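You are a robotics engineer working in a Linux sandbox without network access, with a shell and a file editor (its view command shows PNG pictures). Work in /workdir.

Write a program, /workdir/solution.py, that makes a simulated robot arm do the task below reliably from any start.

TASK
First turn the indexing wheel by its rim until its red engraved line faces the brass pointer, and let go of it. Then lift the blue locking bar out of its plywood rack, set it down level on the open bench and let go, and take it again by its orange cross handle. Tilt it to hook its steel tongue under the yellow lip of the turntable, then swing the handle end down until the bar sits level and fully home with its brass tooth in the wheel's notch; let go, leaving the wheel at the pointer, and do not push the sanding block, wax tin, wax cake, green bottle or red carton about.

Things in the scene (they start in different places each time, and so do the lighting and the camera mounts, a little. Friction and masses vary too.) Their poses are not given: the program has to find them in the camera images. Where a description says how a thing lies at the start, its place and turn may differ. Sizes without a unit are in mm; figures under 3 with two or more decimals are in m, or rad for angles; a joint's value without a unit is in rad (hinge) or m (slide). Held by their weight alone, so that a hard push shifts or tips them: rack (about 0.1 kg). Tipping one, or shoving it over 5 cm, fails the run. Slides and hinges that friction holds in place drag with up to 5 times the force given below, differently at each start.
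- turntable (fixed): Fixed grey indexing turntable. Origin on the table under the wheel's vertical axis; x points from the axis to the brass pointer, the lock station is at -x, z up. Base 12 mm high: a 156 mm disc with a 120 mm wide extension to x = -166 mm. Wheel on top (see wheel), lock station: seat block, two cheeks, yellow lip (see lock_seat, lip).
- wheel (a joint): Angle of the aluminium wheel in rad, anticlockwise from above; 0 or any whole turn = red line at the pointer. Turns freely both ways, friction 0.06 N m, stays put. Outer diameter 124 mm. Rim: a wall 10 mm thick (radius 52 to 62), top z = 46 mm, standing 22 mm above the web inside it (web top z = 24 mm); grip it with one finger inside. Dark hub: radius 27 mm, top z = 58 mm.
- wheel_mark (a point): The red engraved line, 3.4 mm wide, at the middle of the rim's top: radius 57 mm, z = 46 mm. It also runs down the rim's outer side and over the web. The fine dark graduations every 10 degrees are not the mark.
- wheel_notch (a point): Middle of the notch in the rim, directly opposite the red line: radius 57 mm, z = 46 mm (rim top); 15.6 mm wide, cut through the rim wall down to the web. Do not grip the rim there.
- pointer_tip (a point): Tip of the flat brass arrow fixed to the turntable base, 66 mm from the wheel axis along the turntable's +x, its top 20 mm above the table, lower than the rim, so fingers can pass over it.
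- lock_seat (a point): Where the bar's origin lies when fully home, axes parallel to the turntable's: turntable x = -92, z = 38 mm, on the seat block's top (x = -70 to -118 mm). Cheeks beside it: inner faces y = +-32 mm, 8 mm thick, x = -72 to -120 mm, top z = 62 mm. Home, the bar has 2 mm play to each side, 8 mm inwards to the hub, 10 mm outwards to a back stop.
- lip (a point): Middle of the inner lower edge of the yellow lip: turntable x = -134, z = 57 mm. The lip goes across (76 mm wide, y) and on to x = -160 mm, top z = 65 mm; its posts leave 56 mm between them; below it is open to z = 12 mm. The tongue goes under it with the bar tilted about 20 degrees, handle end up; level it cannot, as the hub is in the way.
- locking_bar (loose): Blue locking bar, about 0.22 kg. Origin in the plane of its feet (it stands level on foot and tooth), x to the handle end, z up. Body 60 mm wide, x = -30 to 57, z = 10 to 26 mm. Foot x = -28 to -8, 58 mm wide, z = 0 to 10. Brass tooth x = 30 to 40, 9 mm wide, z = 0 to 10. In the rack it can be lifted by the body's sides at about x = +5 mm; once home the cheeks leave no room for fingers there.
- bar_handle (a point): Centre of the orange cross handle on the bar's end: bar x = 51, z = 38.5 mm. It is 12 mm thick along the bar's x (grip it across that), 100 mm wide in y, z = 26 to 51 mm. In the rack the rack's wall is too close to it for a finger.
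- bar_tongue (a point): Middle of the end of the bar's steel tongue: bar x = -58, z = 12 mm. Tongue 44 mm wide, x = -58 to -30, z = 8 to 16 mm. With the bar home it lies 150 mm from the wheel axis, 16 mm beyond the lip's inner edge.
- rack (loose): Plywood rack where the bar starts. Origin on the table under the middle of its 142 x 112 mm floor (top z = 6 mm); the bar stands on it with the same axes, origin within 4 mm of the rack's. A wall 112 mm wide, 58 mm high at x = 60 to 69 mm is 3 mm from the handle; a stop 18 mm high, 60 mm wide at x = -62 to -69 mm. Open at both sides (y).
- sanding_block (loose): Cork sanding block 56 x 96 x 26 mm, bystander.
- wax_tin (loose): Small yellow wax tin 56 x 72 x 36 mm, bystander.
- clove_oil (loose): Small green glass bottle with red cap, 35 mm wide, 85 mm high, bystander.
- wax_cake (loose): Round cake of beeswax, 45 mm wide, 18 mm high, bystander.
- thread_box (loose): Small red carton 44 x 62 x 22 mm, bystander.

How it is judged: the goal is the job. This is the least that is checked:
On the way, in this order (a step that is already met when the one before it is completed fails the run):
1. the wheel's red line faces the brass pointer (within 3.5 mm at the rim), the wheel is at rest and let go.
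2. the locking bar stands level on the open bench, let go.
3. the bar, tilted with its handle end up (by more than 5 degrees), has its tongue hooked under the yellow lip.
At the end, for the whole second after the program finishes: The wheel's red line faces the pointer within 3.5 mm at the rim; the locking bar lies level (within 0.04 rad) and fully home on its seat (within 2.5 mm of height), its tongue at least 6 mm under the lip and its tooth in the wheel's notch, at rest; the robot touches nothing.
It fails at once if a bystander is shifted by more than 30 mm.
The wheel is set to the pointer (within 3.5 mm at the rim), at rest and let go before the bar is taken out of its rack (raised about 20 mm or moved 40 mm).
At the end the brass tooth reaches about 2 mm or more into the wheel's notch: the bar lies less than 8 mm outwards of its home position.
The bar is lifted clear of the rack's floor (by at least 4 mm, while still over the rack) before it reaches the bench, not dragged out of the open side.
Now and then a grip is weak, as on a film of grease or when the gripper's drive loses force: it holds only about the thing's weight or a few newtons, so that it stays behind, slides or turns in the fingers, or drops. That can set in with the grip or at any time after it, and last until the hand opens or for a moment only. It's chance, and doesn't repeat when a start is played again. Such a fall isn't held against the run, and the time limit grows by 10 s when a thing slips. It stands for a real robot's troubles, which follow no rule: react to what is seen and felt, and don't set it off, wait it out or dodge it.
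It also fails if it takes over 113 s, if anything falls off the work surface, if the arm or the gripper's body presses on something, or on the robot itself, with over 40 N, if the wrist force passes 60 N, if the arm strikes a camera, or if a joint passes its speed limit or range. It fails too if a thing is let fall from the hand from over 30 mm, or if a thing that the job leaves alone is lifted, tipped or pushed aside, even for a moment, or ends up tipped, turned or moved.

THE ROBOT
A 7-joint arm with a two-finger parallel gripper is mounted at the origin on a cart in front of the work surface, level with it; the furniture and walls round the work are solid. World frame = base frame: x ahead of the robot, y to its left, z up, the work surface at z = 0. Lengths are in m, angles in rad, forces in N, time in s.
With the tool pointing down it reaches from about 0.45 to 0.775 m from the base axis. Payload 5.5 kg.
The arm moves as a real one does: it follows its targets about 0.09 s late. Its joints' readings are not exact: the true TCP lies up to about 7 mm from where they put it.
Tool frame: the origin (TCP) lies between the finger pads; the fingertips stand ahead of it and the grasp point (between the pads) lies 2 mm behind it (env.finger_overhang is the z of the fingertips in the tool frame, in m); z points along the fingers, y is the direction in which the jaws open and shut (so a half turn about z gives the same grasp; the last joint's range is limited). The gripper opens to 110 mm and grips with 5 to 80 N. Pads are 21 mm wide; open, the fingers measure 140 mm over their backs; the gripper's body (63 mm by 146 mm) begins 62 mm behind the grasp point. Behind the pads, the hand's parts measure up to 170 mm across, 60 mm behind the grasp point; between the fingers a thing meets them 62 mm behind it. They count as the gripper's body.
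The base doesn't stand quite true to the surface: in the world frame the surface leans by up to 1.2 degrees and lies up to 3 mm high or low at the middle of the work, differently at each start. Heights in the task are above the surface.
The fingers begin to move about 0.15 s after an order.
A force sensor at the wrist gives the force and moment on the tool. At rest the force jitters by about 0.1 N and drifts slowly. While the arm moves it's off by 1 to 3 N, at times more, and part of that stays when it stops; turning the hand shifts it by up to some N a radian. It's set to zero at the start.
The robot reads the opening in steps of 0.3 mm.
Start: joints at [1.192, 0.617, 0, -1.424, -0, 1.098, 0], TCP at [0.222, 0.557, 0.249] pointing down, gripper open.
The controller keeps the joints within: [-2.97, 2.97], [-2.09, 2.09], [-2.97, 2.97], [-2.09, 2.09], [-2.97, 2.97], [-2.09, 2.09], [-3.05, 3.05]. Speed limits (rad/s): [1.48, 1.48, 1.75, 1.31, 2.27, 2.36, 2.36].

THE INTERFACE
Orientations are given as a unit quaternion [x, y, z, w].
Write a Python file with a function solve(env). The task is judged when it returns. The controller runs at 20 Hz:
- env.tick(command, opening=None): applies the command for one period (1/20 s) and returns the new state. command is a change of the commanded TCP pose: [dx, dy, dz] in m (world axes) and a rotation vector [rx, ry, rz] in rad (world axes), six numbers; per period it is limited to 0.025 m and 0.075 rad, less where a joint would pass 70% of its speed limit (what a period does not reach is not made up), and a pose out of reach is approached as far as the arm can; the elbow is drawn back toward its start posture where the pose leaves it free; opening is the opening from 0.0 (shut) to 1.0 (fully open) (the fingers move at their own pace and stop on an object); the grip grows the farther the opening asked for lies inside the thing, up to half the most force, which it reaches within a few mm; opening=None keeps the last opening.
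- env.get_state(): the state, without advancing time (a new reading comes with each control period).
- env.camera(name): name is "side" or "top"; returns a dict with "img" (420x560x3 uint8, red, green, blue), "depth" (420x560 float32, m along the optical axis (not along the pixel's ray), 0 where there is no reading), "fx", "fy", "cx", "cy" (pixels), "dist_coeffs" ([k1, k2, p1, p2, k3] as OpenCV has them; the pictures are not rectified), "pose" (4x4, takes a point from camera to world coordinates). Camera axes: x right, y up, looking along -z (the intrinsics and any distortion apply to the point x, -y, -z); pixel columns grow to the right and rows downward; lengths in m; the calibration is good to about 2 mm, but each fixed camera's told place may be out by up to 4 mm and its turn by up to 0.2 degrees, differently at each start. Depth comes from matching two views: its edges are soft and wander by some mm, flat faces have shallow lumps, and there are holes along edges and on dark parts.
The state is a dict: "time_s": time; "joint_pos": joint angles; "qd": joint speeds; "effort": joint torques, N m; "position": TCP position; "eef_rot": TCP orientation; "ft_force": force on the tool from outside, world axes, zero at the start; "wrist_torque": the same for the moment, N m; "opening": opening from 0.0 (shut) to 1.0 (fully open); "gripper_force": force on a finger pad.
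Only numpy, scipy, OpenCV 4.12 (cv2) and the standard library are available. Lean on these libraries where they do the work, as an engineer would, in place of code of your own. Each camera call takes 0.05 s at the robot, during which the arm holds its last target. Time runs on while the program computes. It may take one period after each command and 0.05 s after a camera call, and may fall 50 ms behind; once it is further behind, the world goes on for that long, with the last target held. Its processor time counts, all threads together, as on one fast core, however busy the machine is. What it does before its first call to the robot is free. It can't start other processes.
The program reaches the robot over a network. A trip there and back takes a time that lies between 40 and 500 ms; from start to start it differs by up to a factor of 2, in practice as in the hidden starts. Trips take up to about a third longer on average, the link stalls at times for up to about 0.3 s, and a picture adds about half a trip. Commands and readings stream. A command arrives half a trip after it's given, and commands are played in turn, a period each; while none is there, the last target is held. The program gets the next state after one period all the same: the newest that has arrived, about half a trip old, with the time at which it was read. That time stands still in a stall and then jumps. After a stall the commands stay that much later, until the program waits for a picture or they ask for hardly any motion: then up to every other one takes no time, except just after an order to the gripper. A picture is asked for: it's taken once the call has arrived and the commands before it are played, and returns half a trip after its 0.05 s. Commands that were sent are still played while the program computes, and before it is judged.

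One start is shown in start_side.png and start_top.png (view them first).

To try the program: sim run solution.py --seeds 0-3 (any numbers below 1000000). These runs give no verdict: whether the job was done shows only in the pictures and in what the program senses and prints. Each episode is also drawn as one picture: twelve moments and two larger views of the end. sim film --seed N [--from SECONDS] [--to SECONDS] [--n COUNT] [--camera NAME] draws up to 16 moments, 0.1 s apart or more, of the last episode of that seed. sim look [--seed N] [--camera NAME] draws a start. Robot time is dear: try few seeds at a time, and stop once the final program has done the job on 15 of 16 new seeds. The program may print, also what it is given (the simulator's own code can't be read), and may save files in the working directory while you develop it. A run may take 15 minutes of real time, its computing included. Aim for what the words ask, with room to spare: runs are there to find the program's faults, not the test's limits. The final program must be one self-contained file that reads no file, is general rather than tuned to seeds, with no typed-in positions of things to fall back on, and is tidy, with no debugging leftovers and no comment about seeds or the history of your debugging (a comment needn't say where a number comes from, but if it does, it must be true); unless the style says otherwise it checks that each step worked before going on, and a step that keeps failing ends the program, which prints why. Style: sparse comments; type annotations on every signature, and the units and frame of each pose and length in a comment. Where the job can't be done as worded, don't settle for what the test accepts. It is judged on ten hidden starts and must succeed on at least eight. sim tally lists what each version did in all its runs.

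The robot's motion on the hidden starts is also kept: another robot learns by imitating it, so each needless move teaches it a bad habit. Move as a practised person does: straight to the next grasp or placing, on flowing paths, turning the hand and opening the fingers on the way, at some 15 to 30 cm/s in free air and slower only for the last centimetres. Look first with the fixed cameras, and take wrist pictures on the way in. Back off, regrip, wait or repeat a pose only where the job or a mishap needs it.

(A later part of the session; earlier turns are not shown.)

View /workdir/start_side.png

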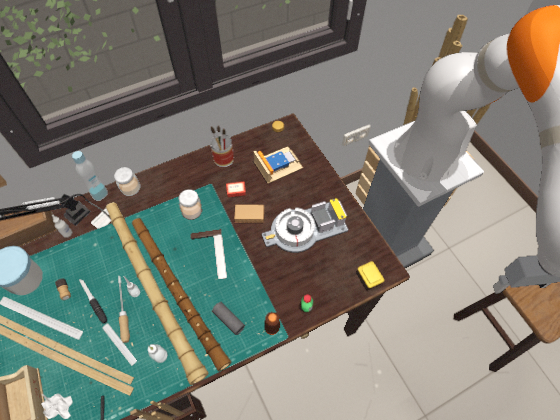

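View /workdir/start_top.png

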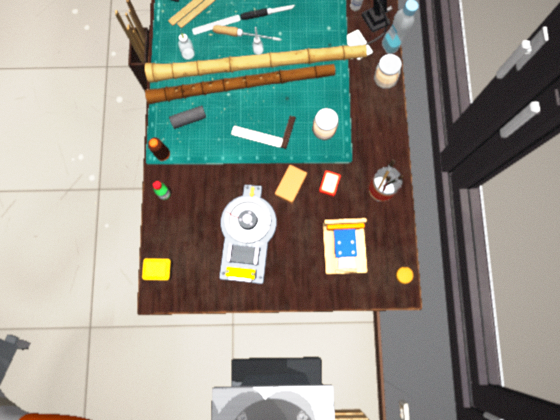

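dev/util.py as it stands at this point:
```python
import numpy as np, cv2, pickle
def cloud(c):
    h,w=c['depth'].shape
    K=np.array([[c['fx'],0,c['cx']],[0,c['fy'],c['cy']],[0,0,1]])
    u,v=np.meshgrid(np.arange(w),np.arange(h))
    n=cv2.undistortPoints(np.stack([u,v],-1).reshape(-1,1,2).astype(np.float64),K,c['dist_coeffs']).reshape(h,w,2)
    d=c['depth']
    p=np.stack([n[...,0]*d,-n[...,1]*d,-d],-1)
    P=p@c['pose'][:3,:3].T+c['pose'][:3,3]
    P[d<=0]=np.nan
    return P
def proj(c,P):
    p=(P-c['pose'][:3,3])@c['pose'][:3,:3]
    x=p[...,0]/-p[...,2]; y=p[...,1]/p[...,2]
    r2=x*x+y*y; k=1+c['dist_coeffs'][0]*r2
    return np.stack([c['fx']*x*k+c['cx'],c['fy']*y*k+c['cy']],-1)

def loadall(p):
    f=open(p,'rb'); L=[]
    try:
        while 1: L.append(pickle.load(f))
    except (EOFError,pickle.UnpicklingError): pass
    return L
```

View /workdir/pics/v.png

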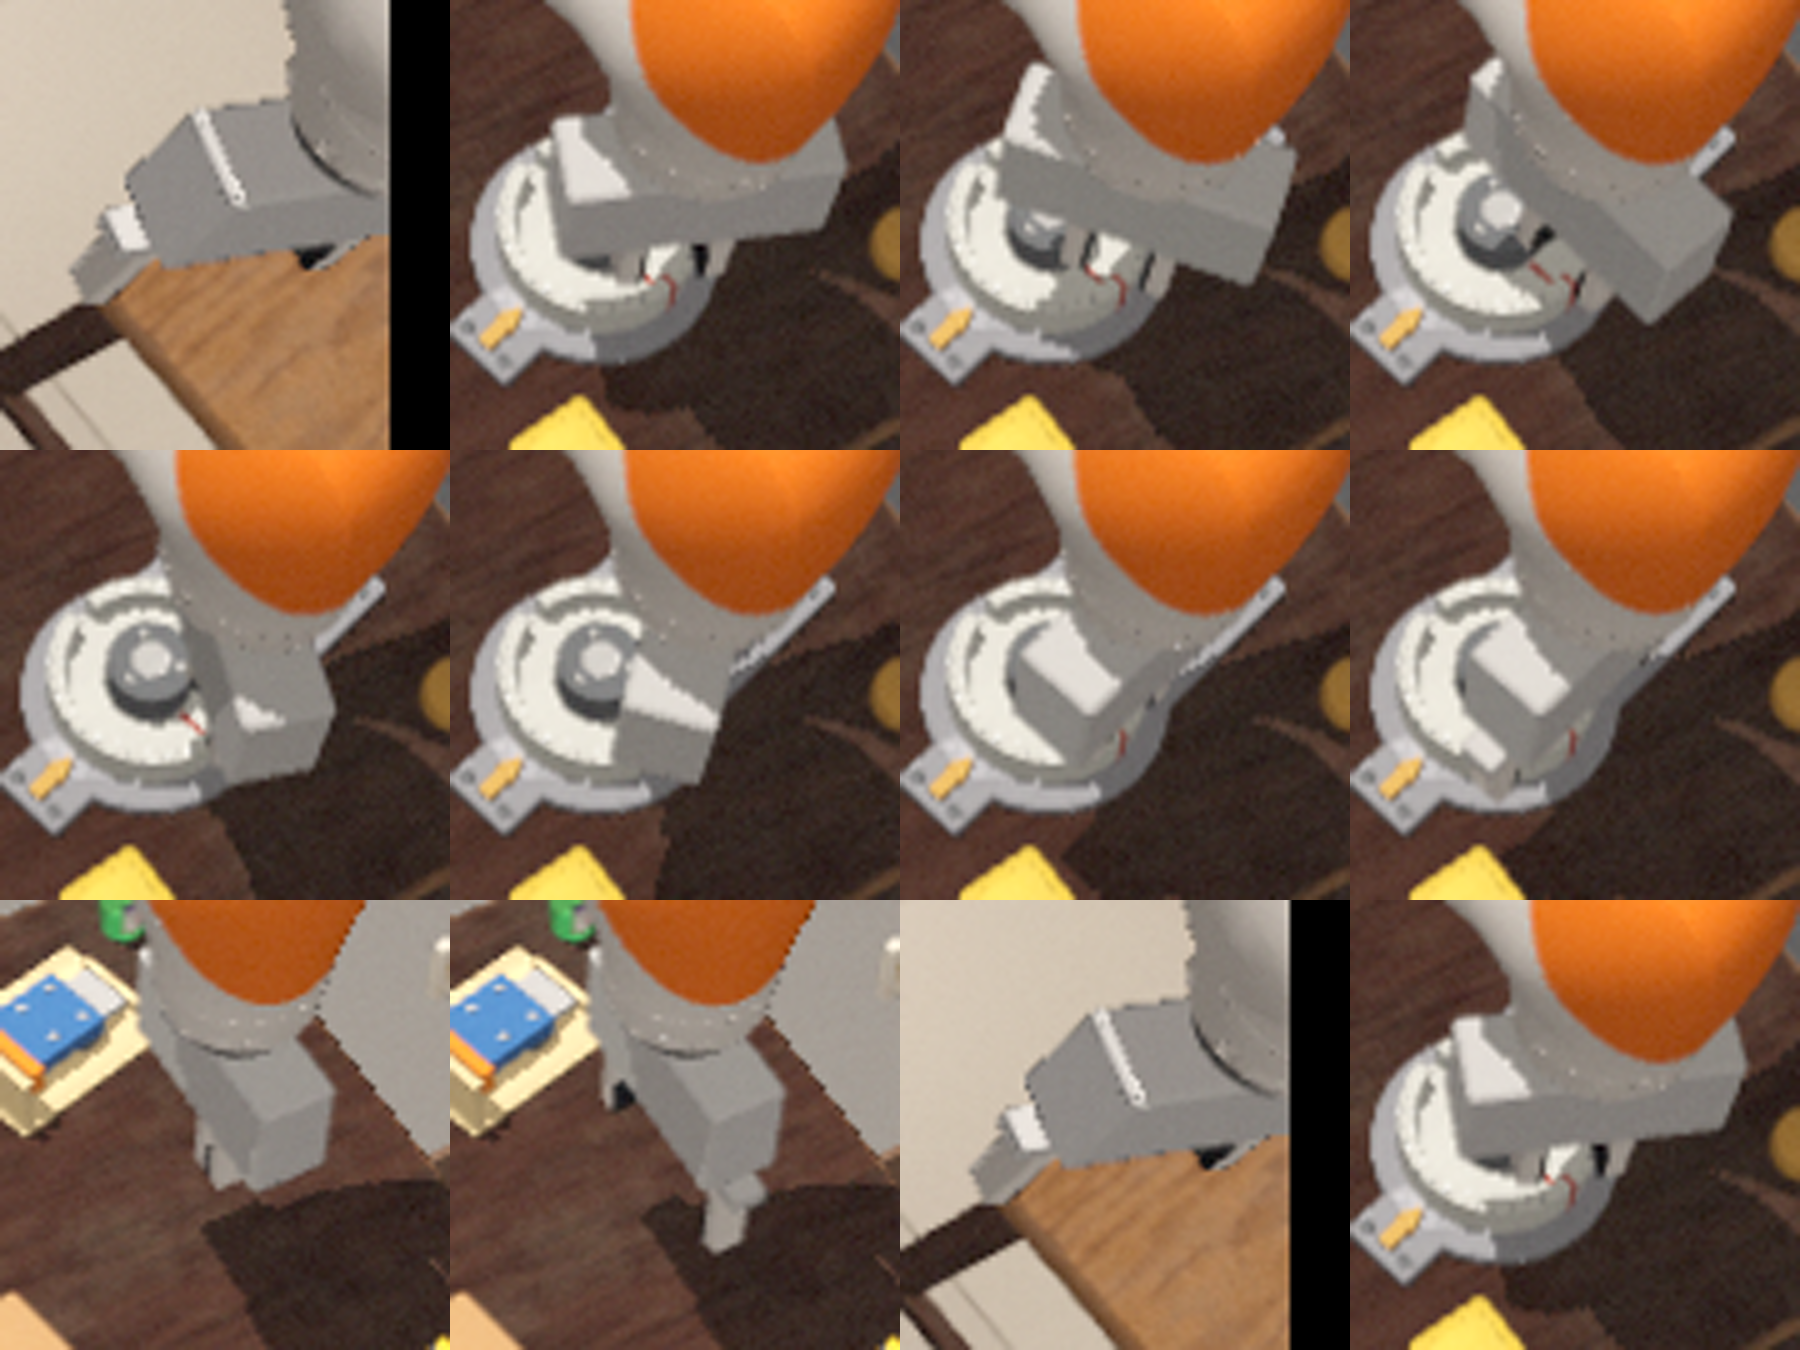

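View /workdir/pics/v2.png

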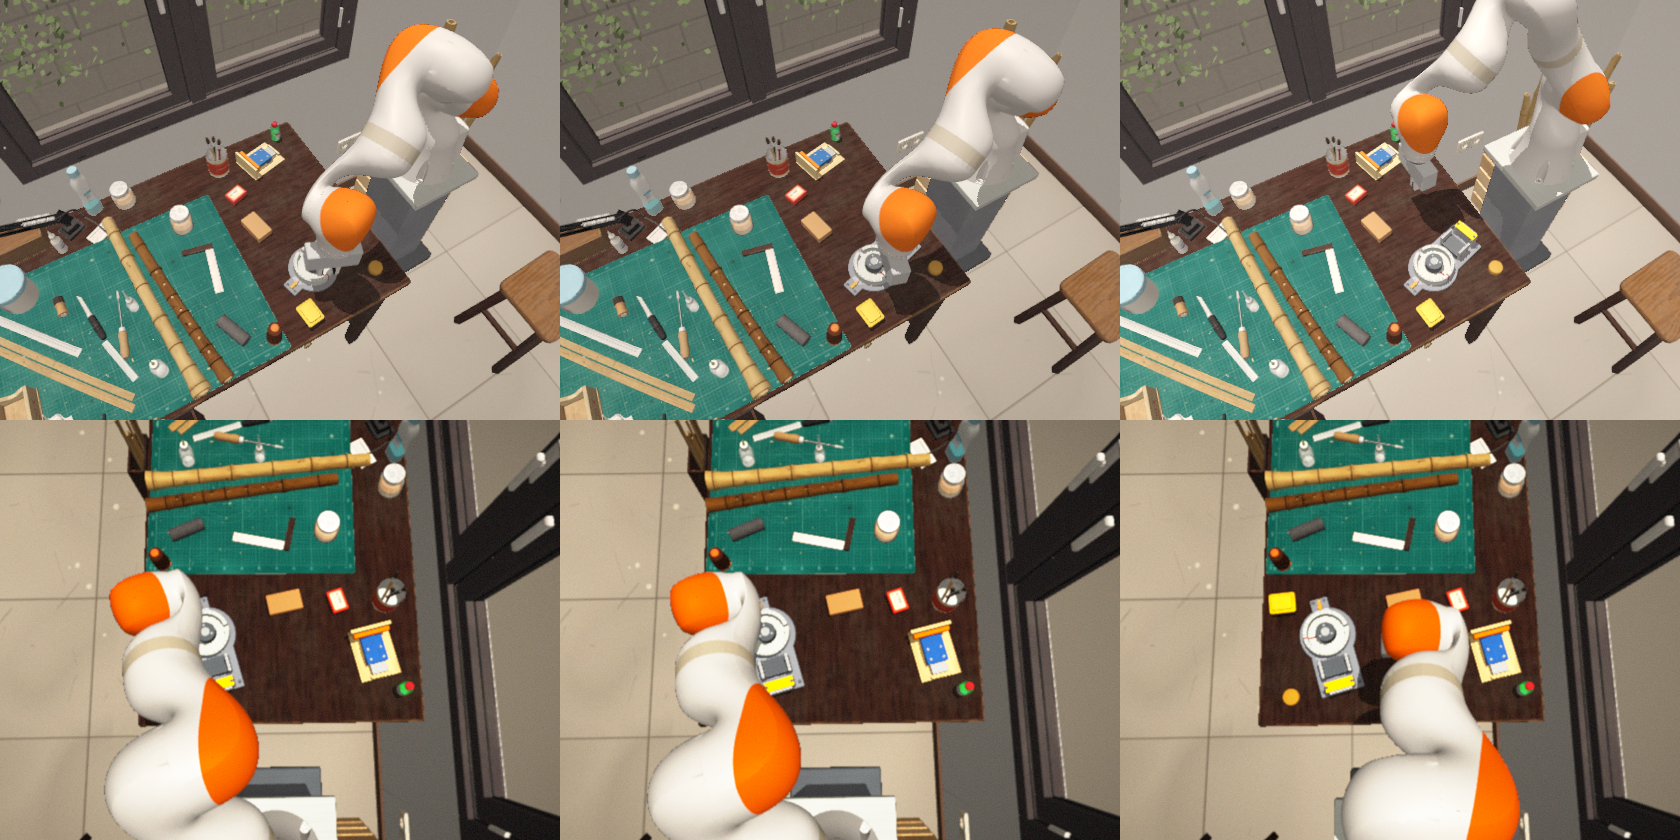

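```bash
cd /workdir; cat > dev/depthmodel.py <<'EOF'
import sys; sys.path.insert(0,'dev')
from util import *
def plane(p):
    for it in range(6):
        A=np.c_[p[:,0]-.55,p[:,1],np.ones(len(p))]; w=np.linalg.lstsq(A,p[:,2],rcond=None)[0]; r=p[:,2]-A@w; p=p[abs(r)<2.5*r.std()]
    return w
for k in range(6):
  d=pickle.load(open(f'data/cap{k}.pkl','rb'))
  for n in('top','side'):
   for c in d[n]:
    P=cloud(c); im=c['img'].astype(int)
    w=plane(P[(P[...,0]>.38)&(P[...,0]<.7)&(abs(P[...,1])<.33)&(abs(P[...,2])<.03)&(im.max(2)<130)])
    z0=np.nanmedian(P[...,2][(P[...,2]<-.6)&(im.min(2)>150)])
    f=plane(P[(abs(P[...,2]-z0)<.05)&(im.min(2)>150)])
    print(k,n,np.degrees(w[:2]).round(2),(w[2]*1e3).round(1),'floor',np.degrees(f[:2]).round(2),(f[2]*1e3).round(1))
EOF
python3 dev/depthmodel.py; python3 - <<'EOF'
import sys; sys.path.insert(0,'/workdir/dev')
from util import *
L=loadall('/workdir/data/exp1.pkl'); pics=[l[1:] for l in L if l[0]=='p']
t=[]
for a,b,s,p,q in pics[1:9]:
    P=cloud(a); z=np.nan_to_num(P[...,2]-p[2],nan=-1)
    hm=cv2.applyColorMap(np.clip((z+.03)/.22*255,0,255).astype(np.uint8),cv2.COLORMAP_TURBO); hm[z==-1]=0
    m=proj(a,p+[0,0,.03]).astype(int); im=cv2.copyMakeBorder(hm,60,60,60,60,0)
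    t.append(cv2.resize(im[m[1]+15:m[1]+105,m[0]+15:m[0]+105],None,fx=4,fy=4,interpolation=cv2.INTER_NEAREST))
cv2.imwrite('/workdir/pics/v.png',np.vstack([np.hstack(t[i:i+4]) for i in (0,4)]))
EOF
```

View /workdir/pics/v.png

View /workdir/pics/film_8_1.png

```text
0 top [1.15 0.26] 5.2 floor [1.   0.12] -739.2
0 top [1.13 0.16] 5.4 floor [1.07 0.05] -738.1
0 side [ 0.94 -0.08] -0.0 floor [ 1.04 -0.01] -749.5
0 side [1.31 0.09] 0.2 floor [ 1.04 -0.07] -748.9
1 top [-1.19  0.1 ] 2.6 floor [-1.03  0.  ] -745.1
1 top [-1.28  0.04] 3.2 floor [-1.03 -0.  ] -745.0
1 side [-1.09 -0.08] 0.6 floor [-1.13 -0.07] -750.5
1 side [-1.   -0.13] 1.2 floor [-1.05 -0.04] -750.3
2 top [0.47 0.94] -3.9 floor [0.21 0.78] -755.7
2 top [0.34 0.89] -3.3 floor [0.27 0.76] -755.9
2 side [0.38 0.86] -17.2 floor [0.33 1.  ] -775.1
2 side [0.45 0.85] -17.5 floor [0.37 0.93] -774.3
3 top [0.17 0.73] 3.4 floor [-0.12  0.67] -747.6
3 top [0.12 0.69] 3.2 floor [-0.1   0.63] -747.2
3 side [-0.2  0.9] 3.5 floor [-0.22  0.84] -745.2
3 side [0.08 0.71] 3.7 floor [-0.26  0.85] -745.9
4 top [-0.71 -0.25] 1.3 floor [-0.85 -0.14] -749.2
4 top [-0.91 -0.19] 1.2 floor [-0.83 -0.21] -748.4
4 side [-0.53  0.05] -0.7 floor [-0.78  0.02] -752.1
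4 side [-0.65 -0.05] -0.0 floor [-0.78 -0.02] -752.2
5 top [-0.04  0.95] -9.9 floor [-0.16  0.99] -762.4
5 top [0.25 0.89] -10.1 floor [-0.14  0.97] -762.0
5 side [-0.09  1.15] -2.1 floor [-0.04  1.04] -753.9
5 side [-0.15  1.15] -2.0 floor [-0.09  1.06] -754.2
```

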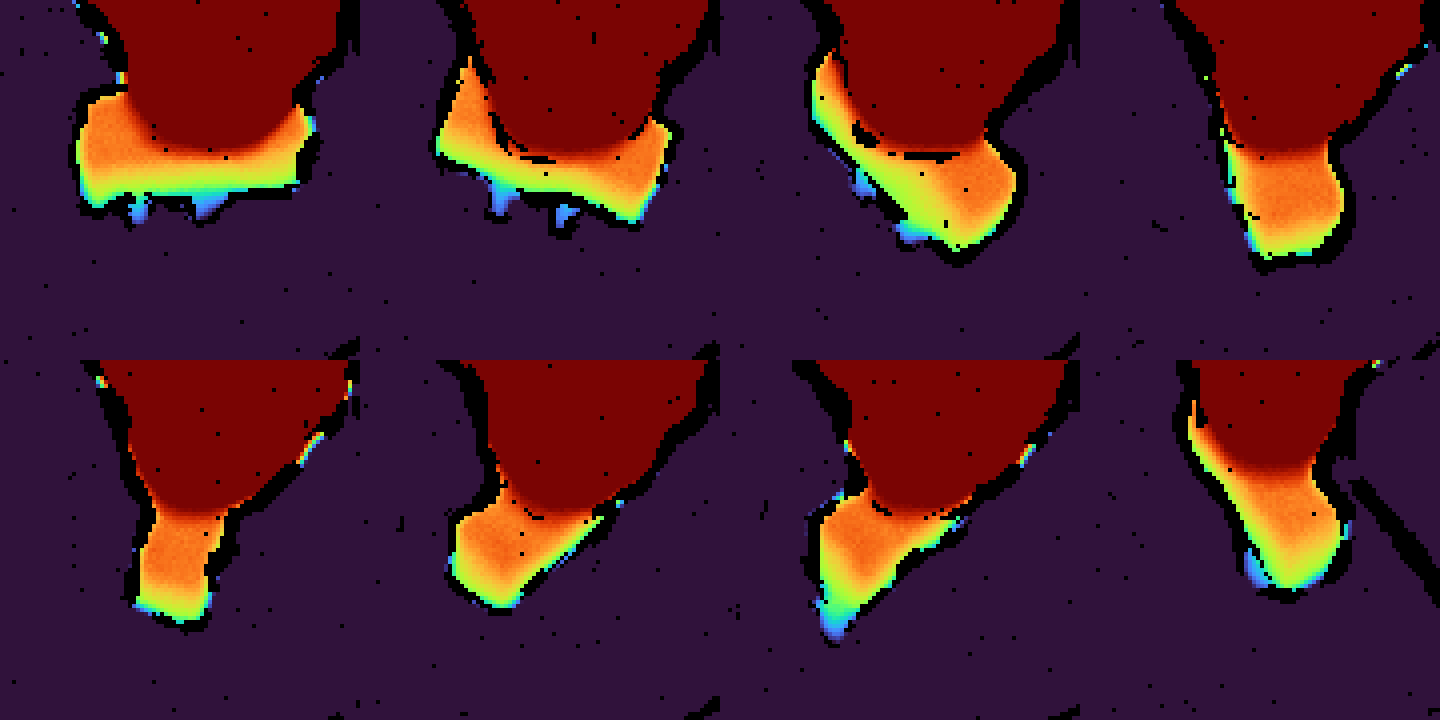

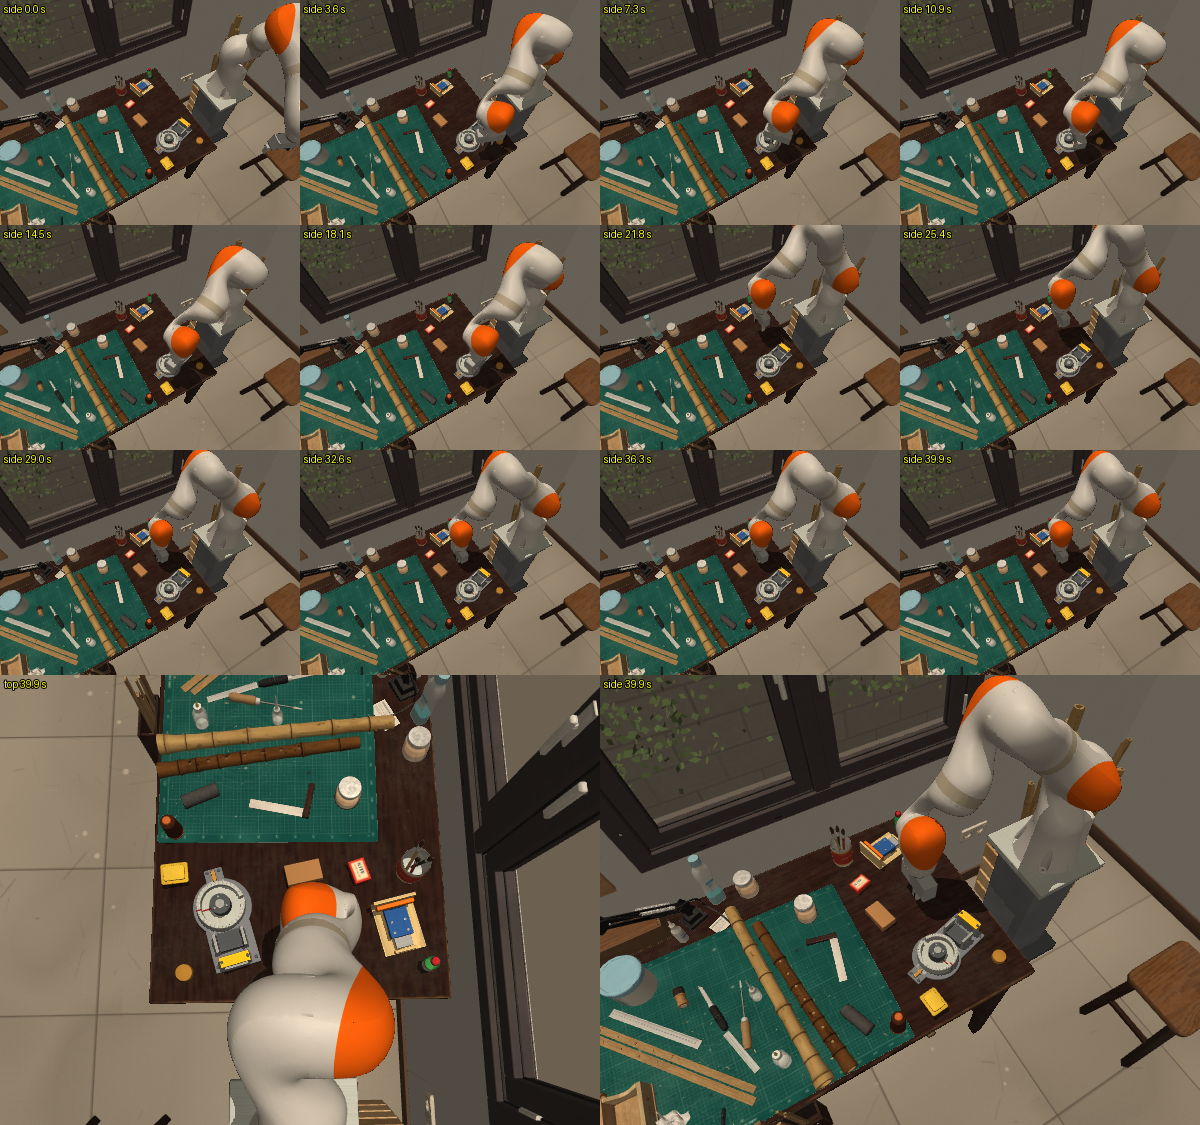

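```bash
cd /workdir; cat > dev/vision.py <<'EOF'
"""Set the indexing wheel to its pointer, then hook the locking bar in and swing it home.

Lengths are in m and angles in rad unless a comment says otherwise. A pose is a 4x4 matrix.
Frames: world (as the cameras are told), robot (as the joints report it), bench (world, levelled
onto the work surface), table (the turntable's), bar (the locking bar's), tool (the TCP's).
"""
from __future__ import annotations

from dataclasses import dataclass, replace
from typing import Any, Callable, Iterator, Sequence

import cv2
import numpy as np
from scipy import ndimage, optimize
from scipy.spatial.transform import Rotation

Array = np.ndarray
MM = 1e-3
DEG = np.pi / 180
CAMERAS = ("top", "side")
REACH = (0.45, 0.775)  # m from the base axis, tool pointing down


class Failure(Exception):
    """A step that cannot be done."""


# ---------------------------------------------------------------- geometry

def pose(xyz: Sequence[float] = (0, 0, 0), yaw: float = 0.0, tilt: float = 0.0, roll: float = 0.0) -> Array:
    """Pose at xyz (m); a positive tilt raises its x axis."""
    out = np.eye(4)
    out[:3, :3] = Rotation.from_euler("ZYX", [yaw, -tilt, roll]).as_matrix()
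    out[:3, 3] = xyz
    return out


def apply(frame: Array, points: Array | Sequence[float]) -> Array:
    return np.asarray(points) @ frame[:3, :3].T + frame[:3, 3]


def shifted(frame: Array, xyz: Array | Sequence[float]) -> Array:
    """The pose moved by xyz (m, in its parent frame)."""
    out = frame.copy()
    out[:3, 3] += xyz
    return out


def yaw_of(frame: Array) -> float:
    return float(np.arctan2(frame[1, 0], frame[0, 0]))


def lean_of(frame: Array) -> float:
    return float(np.arccos(np.clip(frame[2, 2], -1, 1)))


def wrap(angle: float) -> float:
    return (angle + np.pi) % (2 * np.pi) - np.pi


def unit(angle: float | Array) -> Array:
    return np.stack([np.cos(angle), np.sin(angle), np.zeros_like(angle)], -1)


inv = np.linalg.inv


# ---------------------------------------------------------------- models

@dataclass
class Prism:
    outline: Array  # m, anticlockwise in the xy plane of its thing's frame
    low: float  # m, z in the same frame
    high: float
    paint: str


def box(x0: float, x1: float, y0: float, y1: float, z0: float, z1: float, paint: str) -> Prism:
    """Sizes in mm."""
    return Prism(np.array([[x0, y0], [x1, y0], [x1, y1], [x0, y1]]) * MM, z0 * MM, z1 * MM, paint)


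def arc(radius: float, start: float, stop: float, count: int) -> Array:
    """Points in m on an arc of a radius in mm."""
    return radius * MM * unit(np.linspace(start, stop, count))[:, :2]


def disc(radius: float, z0: float, z1: float, paint: str) -> Prism:
    """Sizes in mm."""
    return Prism(arc(radius, 0, 2 * np.pi, 25)[:-1] * 1.005, z0 * MM, z1 * MM, paint)


def turntable_model() -> list[Prism]:
    """In the table frame."""
    half = np.vstack([arc(78, 18 * DEG, 130 * DEG, 12), [[-166 * MM, 60 * MM]]])
    half = np.vstack([[[112 * MM, 24 * MM]], half])
    base = np.vstack([half, half[::-1] * [1, -1]])
    rim = np.vstack([arc(62, 0, 2 * np.pi, 33), arc(52, 2 * np.pi, 0, 33)])
    return [Prism(base, 0, 12 * MM, "base"), disc(62, 12, 24, "wheel"), Prism(rim, 24 * MM, 46 * MM, "wheel"),
            disc(27, 24, 58, "hub"), disc(13, 58, 61, "cap"), box(-118, -70, -32, 32, 12, 38, "seat"),
            box(-120, -72, 32, 40, 12, 62, "cheek"), box(-120, -72, -40, -32, 12, 62, "cheek"),
            box(-160, -134, 28, 38, 12, 57, "post"), box(-160, -134, -38, -28, 12, 57, "post"),
            box(-160, -134, -38, 38, 57, 65, "lip"), box(70, 102, -5, 5, 12, 20, "pointer")]


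TURNTABLE = turntable_model()
BAR = [box(-28, -8, -29, 29, 0, 10, "foot"), box(-58, -30, -22, 22, 8, 16, "tongue"),  # bar frame
       box(-30, 57, -30, 30, 10, 26, "body"), box(45, 57, -50, 50, 26, 51, "handle")]
RACK = [box(-71, 71, -56, 56, -6, 0, "ply"), box(60, 69, -56, 56, 0, 52, "ply"),  # bar frame, bar in the rack
        box(-69, -62, -30, 30, 0, 12, "ply")]


class Model:
    """The faces of a stack of prisms, in the order in which a camera above it sees them painted."""

    def __init__(self, prisms: list[Prism]) -> None:
        levels = sorted({z for p in prisms for z in (p.low, p.high)})
        names: dict[tuple[str, int], int] = {}
        faces, self.labels, normals = [], [], []
        for low, high in zip(levels, levels[1:]):
            for p in (p for p in prisms if p.low <= low and high <= p.high):
                for a, b in zip(p.outline, np.roll(p.outline, -1, 0)):
                    facing = np.arctan2(a[0] - b[0], b[1] - a[1])
                    faces.append(np.array([[*a, low], [*b, low], [*b, high], [*a, high]]))
                    normals.append(unit(facing))
                    self.labels.append(names.setdefault((p.paint, round(facing / (45 * DEG)) % 8), len(names) + 1))
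            for p in (p for p in prisms if p.high == high):
                faces.append(np.c_[p.outline, np.full(len(p.outline), high)])
                normals.append([0, 0, 1])
                self.labels.append(names.setdefault((p.paint, -1), len(names) + 1))
        self.points = np.vstack(faces)  # m, the thing's frame
        self.starts = np.cumsum([0] + [len(f) for f in faces])
        self.normals = np.array(normals)
        self.count = len(names) + 1

    def paint(self, view: View, frame: Array, corner: Array, size: Array, zoom: int) -> Array:
        """Face labels (0: background) in a window of the picture, enlarged by zoom."""
        pixels = (view.project(apply(frame, self.points)) - corner + 0.5) * zoom - 0.5
        pixels = np.round(pixels * 16).astype(np.int32)
        sight = apply(inv(frame), view.pose[:3, 3]) - self.points[self.starts[:-1]]
        canvas = np.zeros((size[1] * zoom, size[0] * zoom), np.uint8)
        for i in np.flatnonzero((sight * self.normals).sum(1) > 0):
            cv2.fillPoly(canvas, [pixels[self.starts[i]:self.starts[i + 1]]], self.labels[i], shift=4)
        return canvas


# ---------------------------------------------------------------- vision

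@dataclass
class View:
    img: Array
    depth: Array  # m along the optical axis
    matrix: Array
    distortion: Array
    pose: Array  # of the camera, m; points go in and come out in this pose's parent frame

    @staticmethod
    def of(shot: dict[str, Any]) -> View:
        matrix = np.array([[shot["fx"], 0, shot["cx"]], [0, shot["fy"], shot["cy"]], [0, 0, 1]])
        return View(shot["img"].astype(np.float32), shot["depth"], matrix, np.asarray(shot["dist_coeffs"], float),
                    np.asarray(shot["pose"]) @ np.diag([1.0, -1, -1, 1]))

    def project(self, points: Array) -> Array:
        local = apply(inv(self.pose), points)
        flat = cv2.projectPoints(local.reshape(-1, 3), np.zeros(3), np.zeros(3), self.matrix, self.distortion)[0]
        return flat.reshape(*local.shape[:-1], 2)

    def lift(self, pixels: Array, depth: Array) -> Array:
        rays = cv2.undistortPoints(pixels.reshape(-1, 1, 2).astype(float), self.matrix, self.distortion)[:, 0]
        return apply(self.pose, np.c_[rays, np.ones(len(rays))] * np.reshape(depth, (-1, 1)))

    def cloud(self, bounds: Array) -> tuple[Array, Array]:
        """Points (m) and colours of the part of the picture that covers the points in bounds."""
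        corner, size = self.window(bounds, 0)
        rows, columns = np.nonzero(self.depth[corner[1]:corner[1] + size[1], corner[0]:corner[0] + size[0]])
        rows, columns = rows + corner[1], columns + corner[0]
        return self.lift(np.c_[columns, rows], self.depth[rows, columns]), self.img[rows, columns]

    def window(self, points: Array, margin: int) -> tuple[Array, Array]:
        pixels = self.project(points)
        limit = np.array(self.depth.shape[::-1])
        corner = np.clip(pixels.min(0).astype(int) - margin, 0, limit - 8)
        return corner, np.clip(pixels.max(0).astype(int) + margin + 1, corner + 8, limit) - corner

    def sample(self, image: Array, points: Array) -> Array:
        """The image at a 2D array of points (m)."""
        return cv2.remap(image, self.project(points).astype(np.float32), None, cv2.INTER_LINEAR)


CELL = 4 * MM
GRID_ORIGIN = np.array([0.32, -0.52])  # m, bench frame: the map covers what the arm can reach ahead of it
GRID_SHAPE = (130, 260)
GRID_CORNERS = np.array([[*(GRID_ORIGIN + CELL * np.array(GRID_SHAPE) * k), 0] for k in ((0, 0), (0, 1), (1, 0), (1, 1))])
MIDDLE = np.array([np.mean(REACH), 0.0])  # m, world frame


def fit_surface(points: Array) -> Array:
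    """Slopes in x and y, and height (m) at the middle of the work, from points in the world frame."""
    points = points[(np.abs(points[:, 2]) < 0.035) & (np.hypot(points[:, 0], points[:, 1]) < REACH[1])]
    terms = np.c_[points[:, :2] - MIDDLE, np.ones(len(points))]
    plane = np.array([0, 0, np.median(points[:, 2])])
    for band in np.array([15, 10, 8, 7, 7, 7]) * MM:
        near = np.abs(points[:, 2] - terms @ plane) < band
        plane = np.linalg.lstsq(terms[near], points[near, 2], rcond=None)[0]
    return plane


def height_map(points: Array) -> Array:
    """Mean height (m) in each cell of the grid, NaN where nothing is seen; points in the bench frame."""
    cells = np.round((points[:, :2] - GRID_ORIGIN) / CELL).astype(int)
    keep = np.all((cells >= 0) & (cells < GRID_SHAPE), 1) & (np.abs(points[:, 2] - 0.1) < 0.13)
    index = np.ravel_multi_index(cells[keep].T, GRID_SHAPE)
    total, count = (np.bincount(index, w, np.prod(GRID_SHAPE)) for w in (points[keep, 2], None))
    return np.where(count > 0, total / np.maximum(count, 1), np.nan).reshape(GRID_SHAPE)


def stamp(prisms: list[Prism], yaw: float, half: int) -> Array:
    """Height map (m) of a model turned by yaw, with its origin in the middle cell."""
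    out = np.zeros((2 * half + 1, 2 * half + 1), np.float32)
    for p in sorted(prisms, key=lambda p: p.high):
        cells = p.outline @ pose(yaw=yaw)[:2, :2].T / CELL + half
        cv2.fillPoly(out, [np.round(cells[:, ::-1] * 16).astype(np.int32)], p.high, shift=4)
    return out


def spot_turntable(heights: Array) -> Array:
    """Rough pose of the turntable in the bench frame."""
    half, best = 44, (-1.0, np.eye(4))
    known = np.isfinite(heights).astype(np.float32)
    smooth = cv2.blur(np.nan_to_num(heights).astype(np.float32), (3, 3)) / np.maximum(cv2.blur(known, (3, 3)), 0.1)
    padded = np.pad(np.clip(smooth, 0, 0.07), half)
    for yaw in np.arange(-180, 180, 6) * DEG:
        template = cv2.blur(stamp(TURNTABLE, yaw, half), (3, 3))
        x, y, w, h = cv2.boundingRect((template > 0).astype(np.uint8))
        scores = cv2.matchTemplate(padded, template[y:y + h, x:x + w], cv2.TM_CCOEFF_NORMED)
        _, score, _, (column, row) = cv2.minMaxLoc(scores)
        if score > best[0]:
            best = score, pose([*(GRID_ORIGIN + CELL * np.array([row - y, column - x])), 0], yaw)
    if best[0] < 0.6:
        raise Failure("the turntable is not to be seen")
    return best[1]


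PLANAR = (0, 1, 5)
SPATIAL = (0, 1, 2, 3, 4, 5)


def nudged(frame: Array, twist: Array) -> Array:
    """The pose moved in its own frame by a shift (m) and a rotation vector."""
    step = np.eye(4)
    step[:3, :3], step[:3, 3] = Rotation.from_rotvec(twist[3:]).as_matrix(), twist[:3]
    return frame @ step


def fit_model(model: Model, views: list[View], frame: Array, axes: Sequence[int], rounds: int) -> Array:
    """Refine a pose until the model, each face in the colour that suits it best, matches the pictures."""
    zoom = 4
    lever = np.abs(model.points).max()
    steps = np.diag([1, 1, 1, 1 / lever, 1 / lever, 1 / lever])[list(axes)] * 1.2 * MM
    for _ in range(rounds):
        rows, errors = [], []
        for view in views:
            corner, size = view.window(apply(frame, model.points), 7)
            image = view.img[corner[1]:corner[1] + size[1], corner[0]:corner[0] + size[0]]

            def soften(fine: Array) -> Array:
                return cv2.GaussianBlur(cv2.resize(fine, tuple(size), interpolation=cv2.INTER_AREA), (3, 3), 0.7)

            labels = model.paint(view, frame, corner, size, zoom)
            cell = np.arange(size.prod()).reshape(size[::-1]).repeat(zoom, 0).repeat(zoom, 1)
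            seen = np.flatnonzero(np.bincount(labels.ravel()))
            order = np.zeros(model.count, int)
            order[seen] = np.arange(len(seen))
            cover = np.bincount((cell * len(seen) + order[labels]).ravel(), minlength=size.prod() * len(seen))
            cover = cv2.GaussianBlur(cover.reshape(*size[::-1], -1).astype(np.float32) / zoom ** 2, (3, 3), 0.7)
            outside = cv2.erode((cover[..., 0] > 0.999).astype(np.float32), np.ones((2, 2)))[..., None]
            ground = cv2.GaussianBlur(image * outside, (13, 13), 2)
            ground /= cv2.GaussianBlur(outside, (13, 13), 2)[..., None] + 1e-6
            inside = cover[..., 0] < 0.999
            shares, target = cover[inside][:, 1:], (image - cover[..., :1] * ground)[inside]
            weight = np.ones((len(target), 1), np.float32)
            for _ in range(2):
                colours = np.linalg.solve(shares.T @ (weight * shares) + 1e-3 * np.eye(len(seen) - 1),
                                          shares.T @ (weight * target))
                colours = np.clip(colours, 0, 280)
                error = target - shares @ colours
                weight = 1 / (1 + (error ** 2).mean(1, keepdims=True) / 30 ** 2)
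            palette = np.zeros((1, 256, 4), np.float32)
            palette[0, 0, 3] = 1
            palette[0, seen[1:], :3] = colours

            def render(twist: Array) -> Array:
                fine = model.paint(view, nudged(frame, twist), corner, size, zoom)
                soft = soften(cv2.LUT(cv2.merge([fine] * 4), palette))[inside]
                return soft[:, :3] + soft[:, 3:] * ground[inside]

            root = np.sqrt(weight)
            rows.append(np.stack([(root * (render(s) - render(-s)) / 2).ravel() for s in steps], 1))
            errors.append((root * error).ravel())
            if DEBUG is not None:
                DEBUG.append((image, render(np.zeros(6)), inside, error))
        change = np.linalg.lstsq(np.vstack(rows), np.concatenate(errors), rcond=None)[0]
        frame = nudged(frame, 1.4 * change @ steps)
        if DEBUG is not None: print(np.round(change*1.2,2),end=' ')
        if np.abs(change).max() < 0.06:
            break
    return frame

DEBUG=None

def read_wheel(views: list[View]) -> float:
    """Angle of the red line from the pointer; the views are in the table frame."""
    angles = np.arange(-180, 180, 0.5) * DEG
    stations = np.array([[r, 24] for r in range(33, 50, 2)] + [[r, 46] for r in range(54, 61, 2)]) * MM  # radius, z
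    points = unit(angles)[None] * stations[:, 0, None, None] + stations[:, 1, None, None] * [0, 0, 1]
    profile = np.zeros(len(angles))
    for view in views:
        red = view.img @ np.array([1, -0.5, -0.5], np.float32)
        strip = view.sample(red, points)
        strip = np.clip(strip - np.median(strip), -10, 100)
        profile += strip.mean(0)
        if DEBUG is not None: DEBUG.append(strip)
    peak = ndimage.gaussian_filter1d(profile, 4, mode="wrap").argmax()
    near = peak + np.arange(-16, 17)
    weights = profile.take(near, mode="wrap")
    if weights.max() < 15:
        raise Failure("the wheel's red line is not to be seen")
    weights = np.clip(weights - 0.25 * weights.max(), 0, None)
    return wrap(angles[0] + 0.5 * DEG * np.average(near, weights=weights))
EOF
cat > dev/t1.py <<'EOF'
import sys,time; sys.path.insert(0,'dev')
import pickle, vision as V
from vision import *
cv2.setNumThreads(1)
np.set_printoptions(suppress=True,precision=2,linewidth=200)
M=Model(TURNTABLE); tiles=[]
for k in range(6):
  d=pickle.load(open(f'data/cap{k}.pkl','rb'))
  for j in range(2):
    t0=time.process_time()
    vs=[View.of(d[n][j]) for n in CAMERAS]
    pl=[fit_surface(v.cloud(GRID_CORNERS)[0]) for v in vs]
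    sx,sy,_=np.mean(pl,0); bench=pose([*MIDDLE,0],0,sx,sy)@pose([*-MIDDLE,0])
    vs=[replace(v,pose=inv(bench)@v.pose,depth=v.depth*v.pose[2,3]/(v.pose[2,3]-p[2])) for v,p in zip(vs,pl)]
    H=height_map(vs[0].cloud(GRID_CORNERS)[0]); t1=time.process_time()
    T0=spot_turntable(H); t2=time.process_time()
    Ts=[];row=[]
    for v in vs:
        V.DEBUG=[] if j==0 and len(sys.argv)>1 else None
        Ts.append(fit_model(M,[v],T0,PLANAR,8))
        if V.DEBUG:
            print()
            im,r,ins,e=V.DEBUG[-1]; a=im.copy(); a[ins]=r; b=im*0+128; b[ins]+=e
            for x in (im,a,b):
                c=np.zeros((125,120,3)); c[:x.shape[0],:x.shape[1]]=x[:125,:120]; row.append(c)
    V.DEBUG=None
    if row: tiles.append(np.hstack(row))
    t3=time.process_time()
    tv=[replace(v,pose=inv(T)@v.pose) for v,T in zip(vs,Ts)]
    print(k,np.array([[*T[:2,3]*1e3,yaw_of(T)/DEG] for T in [T0]+Ts]).ravel(),np.array([read_wheel([tv[0]]),read_wheel([tv[1]]),read_wheel(tv)])/DEG,np.diff([t0,t1,t2,t3]))
if tiles: cv2.imwrite('pics/v.png',cv2.resize(np.clip(np.vstack(tiles[:4]),0,255).astype(np.uint8)[...,::-1],None,fx=2.7,fy=2.7,interpolation=cv2.INTER_NEAREST))
EOF
OMP_NUM_THREADS=1 OPENBLAS_NUM_THREADS=1 python3 dev/t1.py 1
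```

View /workdir/pics/v.png

```text
[-0.15 -0.72 -2.52] [-0.54 -0.79 -2.48] [-0.01 -0.52 -1.  ] [-0.11 -0.11 -0.3 ] [-0.03  0.03  0.12] [ 0.02 -0.01  0.01] 
[-0.03 -0.22 -2.41] [-0.02 -0.16 -2.3 ] [ 0.06  0.05 -1.46] [ 0.04  0.03 -0.55] [ 0.   -0.   -0.09] [ 0.02  0.01 -0.03] 
0 [608.    84.     6.   607.12  80.96   3.02 608.12  83.59   2.69] [66.52 67.66 67.3 ] [0.11 0.15 0.41]
0 [608.    80.     0.   607.13  80.92   2.98 608.09  83.61   2.71] [66.55 67.54 67.23] [0.09 0.13 0.36]
[-1.12 -0.98 -2.59] [-0.94 -0.86 -1.88] [-0.4  -0.23 -0.68] [-0.28 -0.14 -0.12] [ 0.02 -0.02  0.03] 
[-0.77 -1.54 -0.19] [-0.65 -1.62 -1.34] [-0.45 -1.21 -1.66] [-0.23 -0.99 -1.25] [ 0.02 -0.4  -0.8 ] [-0.02 -0.2  -0.45] [-0.01 -0.05 -0.02] 
1 [588.   188.    18.   585.28 183.9   15.47 587.7  179.08  15.25] [89.08 89.15 89.12] [0.1  0.14 0.43]
1 [588.   188.    18.   585.25 183.97  15.5  587.71 179.06  15.32] [89.02 89.11 89.06] [0.09 0.13 0.42]
[-0.43 -0.76 -1.68] [-0.27 -0.55 -1.17] [-0.26 -0.4  -0.63] [-0.06 -0.18 -0.53] [-0.12 -0.09 -0.13] [ 0.04 -0.11 -0.31] [0.06 0.1  0.21] [-0.09  0.04  0.08] 
[ 0.53  0.43 -0.72] [ 0.42  0.61 -0.48] [ 0.28  0.37 -1.19] [ 0.11  0.24 -0.36] [ 0.01  0.16 -0.24] [ 0.04  0.19 -0.23] [ 0.07  0.19 -0.1 ] [-0.04  0.08  0.01] 
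2 [580.   112.   -12.   577.85 109.7  -14.01 582.64 114.69 -13.6 ] [118.5  119.51 119.12] [0.09 0.15 0.57]
2 [576.   112.   -12.   577.84 109.57 -14.1  582.46 114.42 -13.64] [118.62 119.34 119.06] [0.08 0.13 0.52]
[-0.61 -1.1   1.26] [-0.24 -0.41  1.79] [-0.2  -0.29 -0.18] [-0.07 -0.14 -0.25] [-0.07  0.01  0.1 ] [-0.04 -0.03  0.  ] 
[-1.28 -0.35  1.47] [-1.36 -0.18  0.93] [-1.59 -0.14  0.23] [-1.05 -0.08  0.2 ] [-0.46 -0.06 -0.  ] [-0.25 -0.12  0.02] [-0.09 -0.    0.03] [0.02 0.05 0.02] 
3 [624.   176.   -18.   621.53 173.9  -16.68 615.54 177.32 -16.6 ] [140.87 141.33 141.19] [0.09 0.13 0.51]
Traceback (most recent call last):
  File "/workdir/dev/t1.py", line 30, in <module>
    print(k,np.array([[*T[:2,3]*1e3,yaw_of(T)/DEG] for T in [T0]+Ts]).ravel(),np.array([read_wheel([tv[0]]),read_wheel([tv[1]]),read_wheel(tv)])/DEG,np.diff([t0,t1,t2,t3]))
                                                                                        ~~~~~~~~~~^^^^^^^^^
  File "/workdir/dev/vision.py", line 327, in read_wheel
    raise Failure("the wheel's red line is not to be seen")
vision.Failure: the wheel's red line is not to be seen
```

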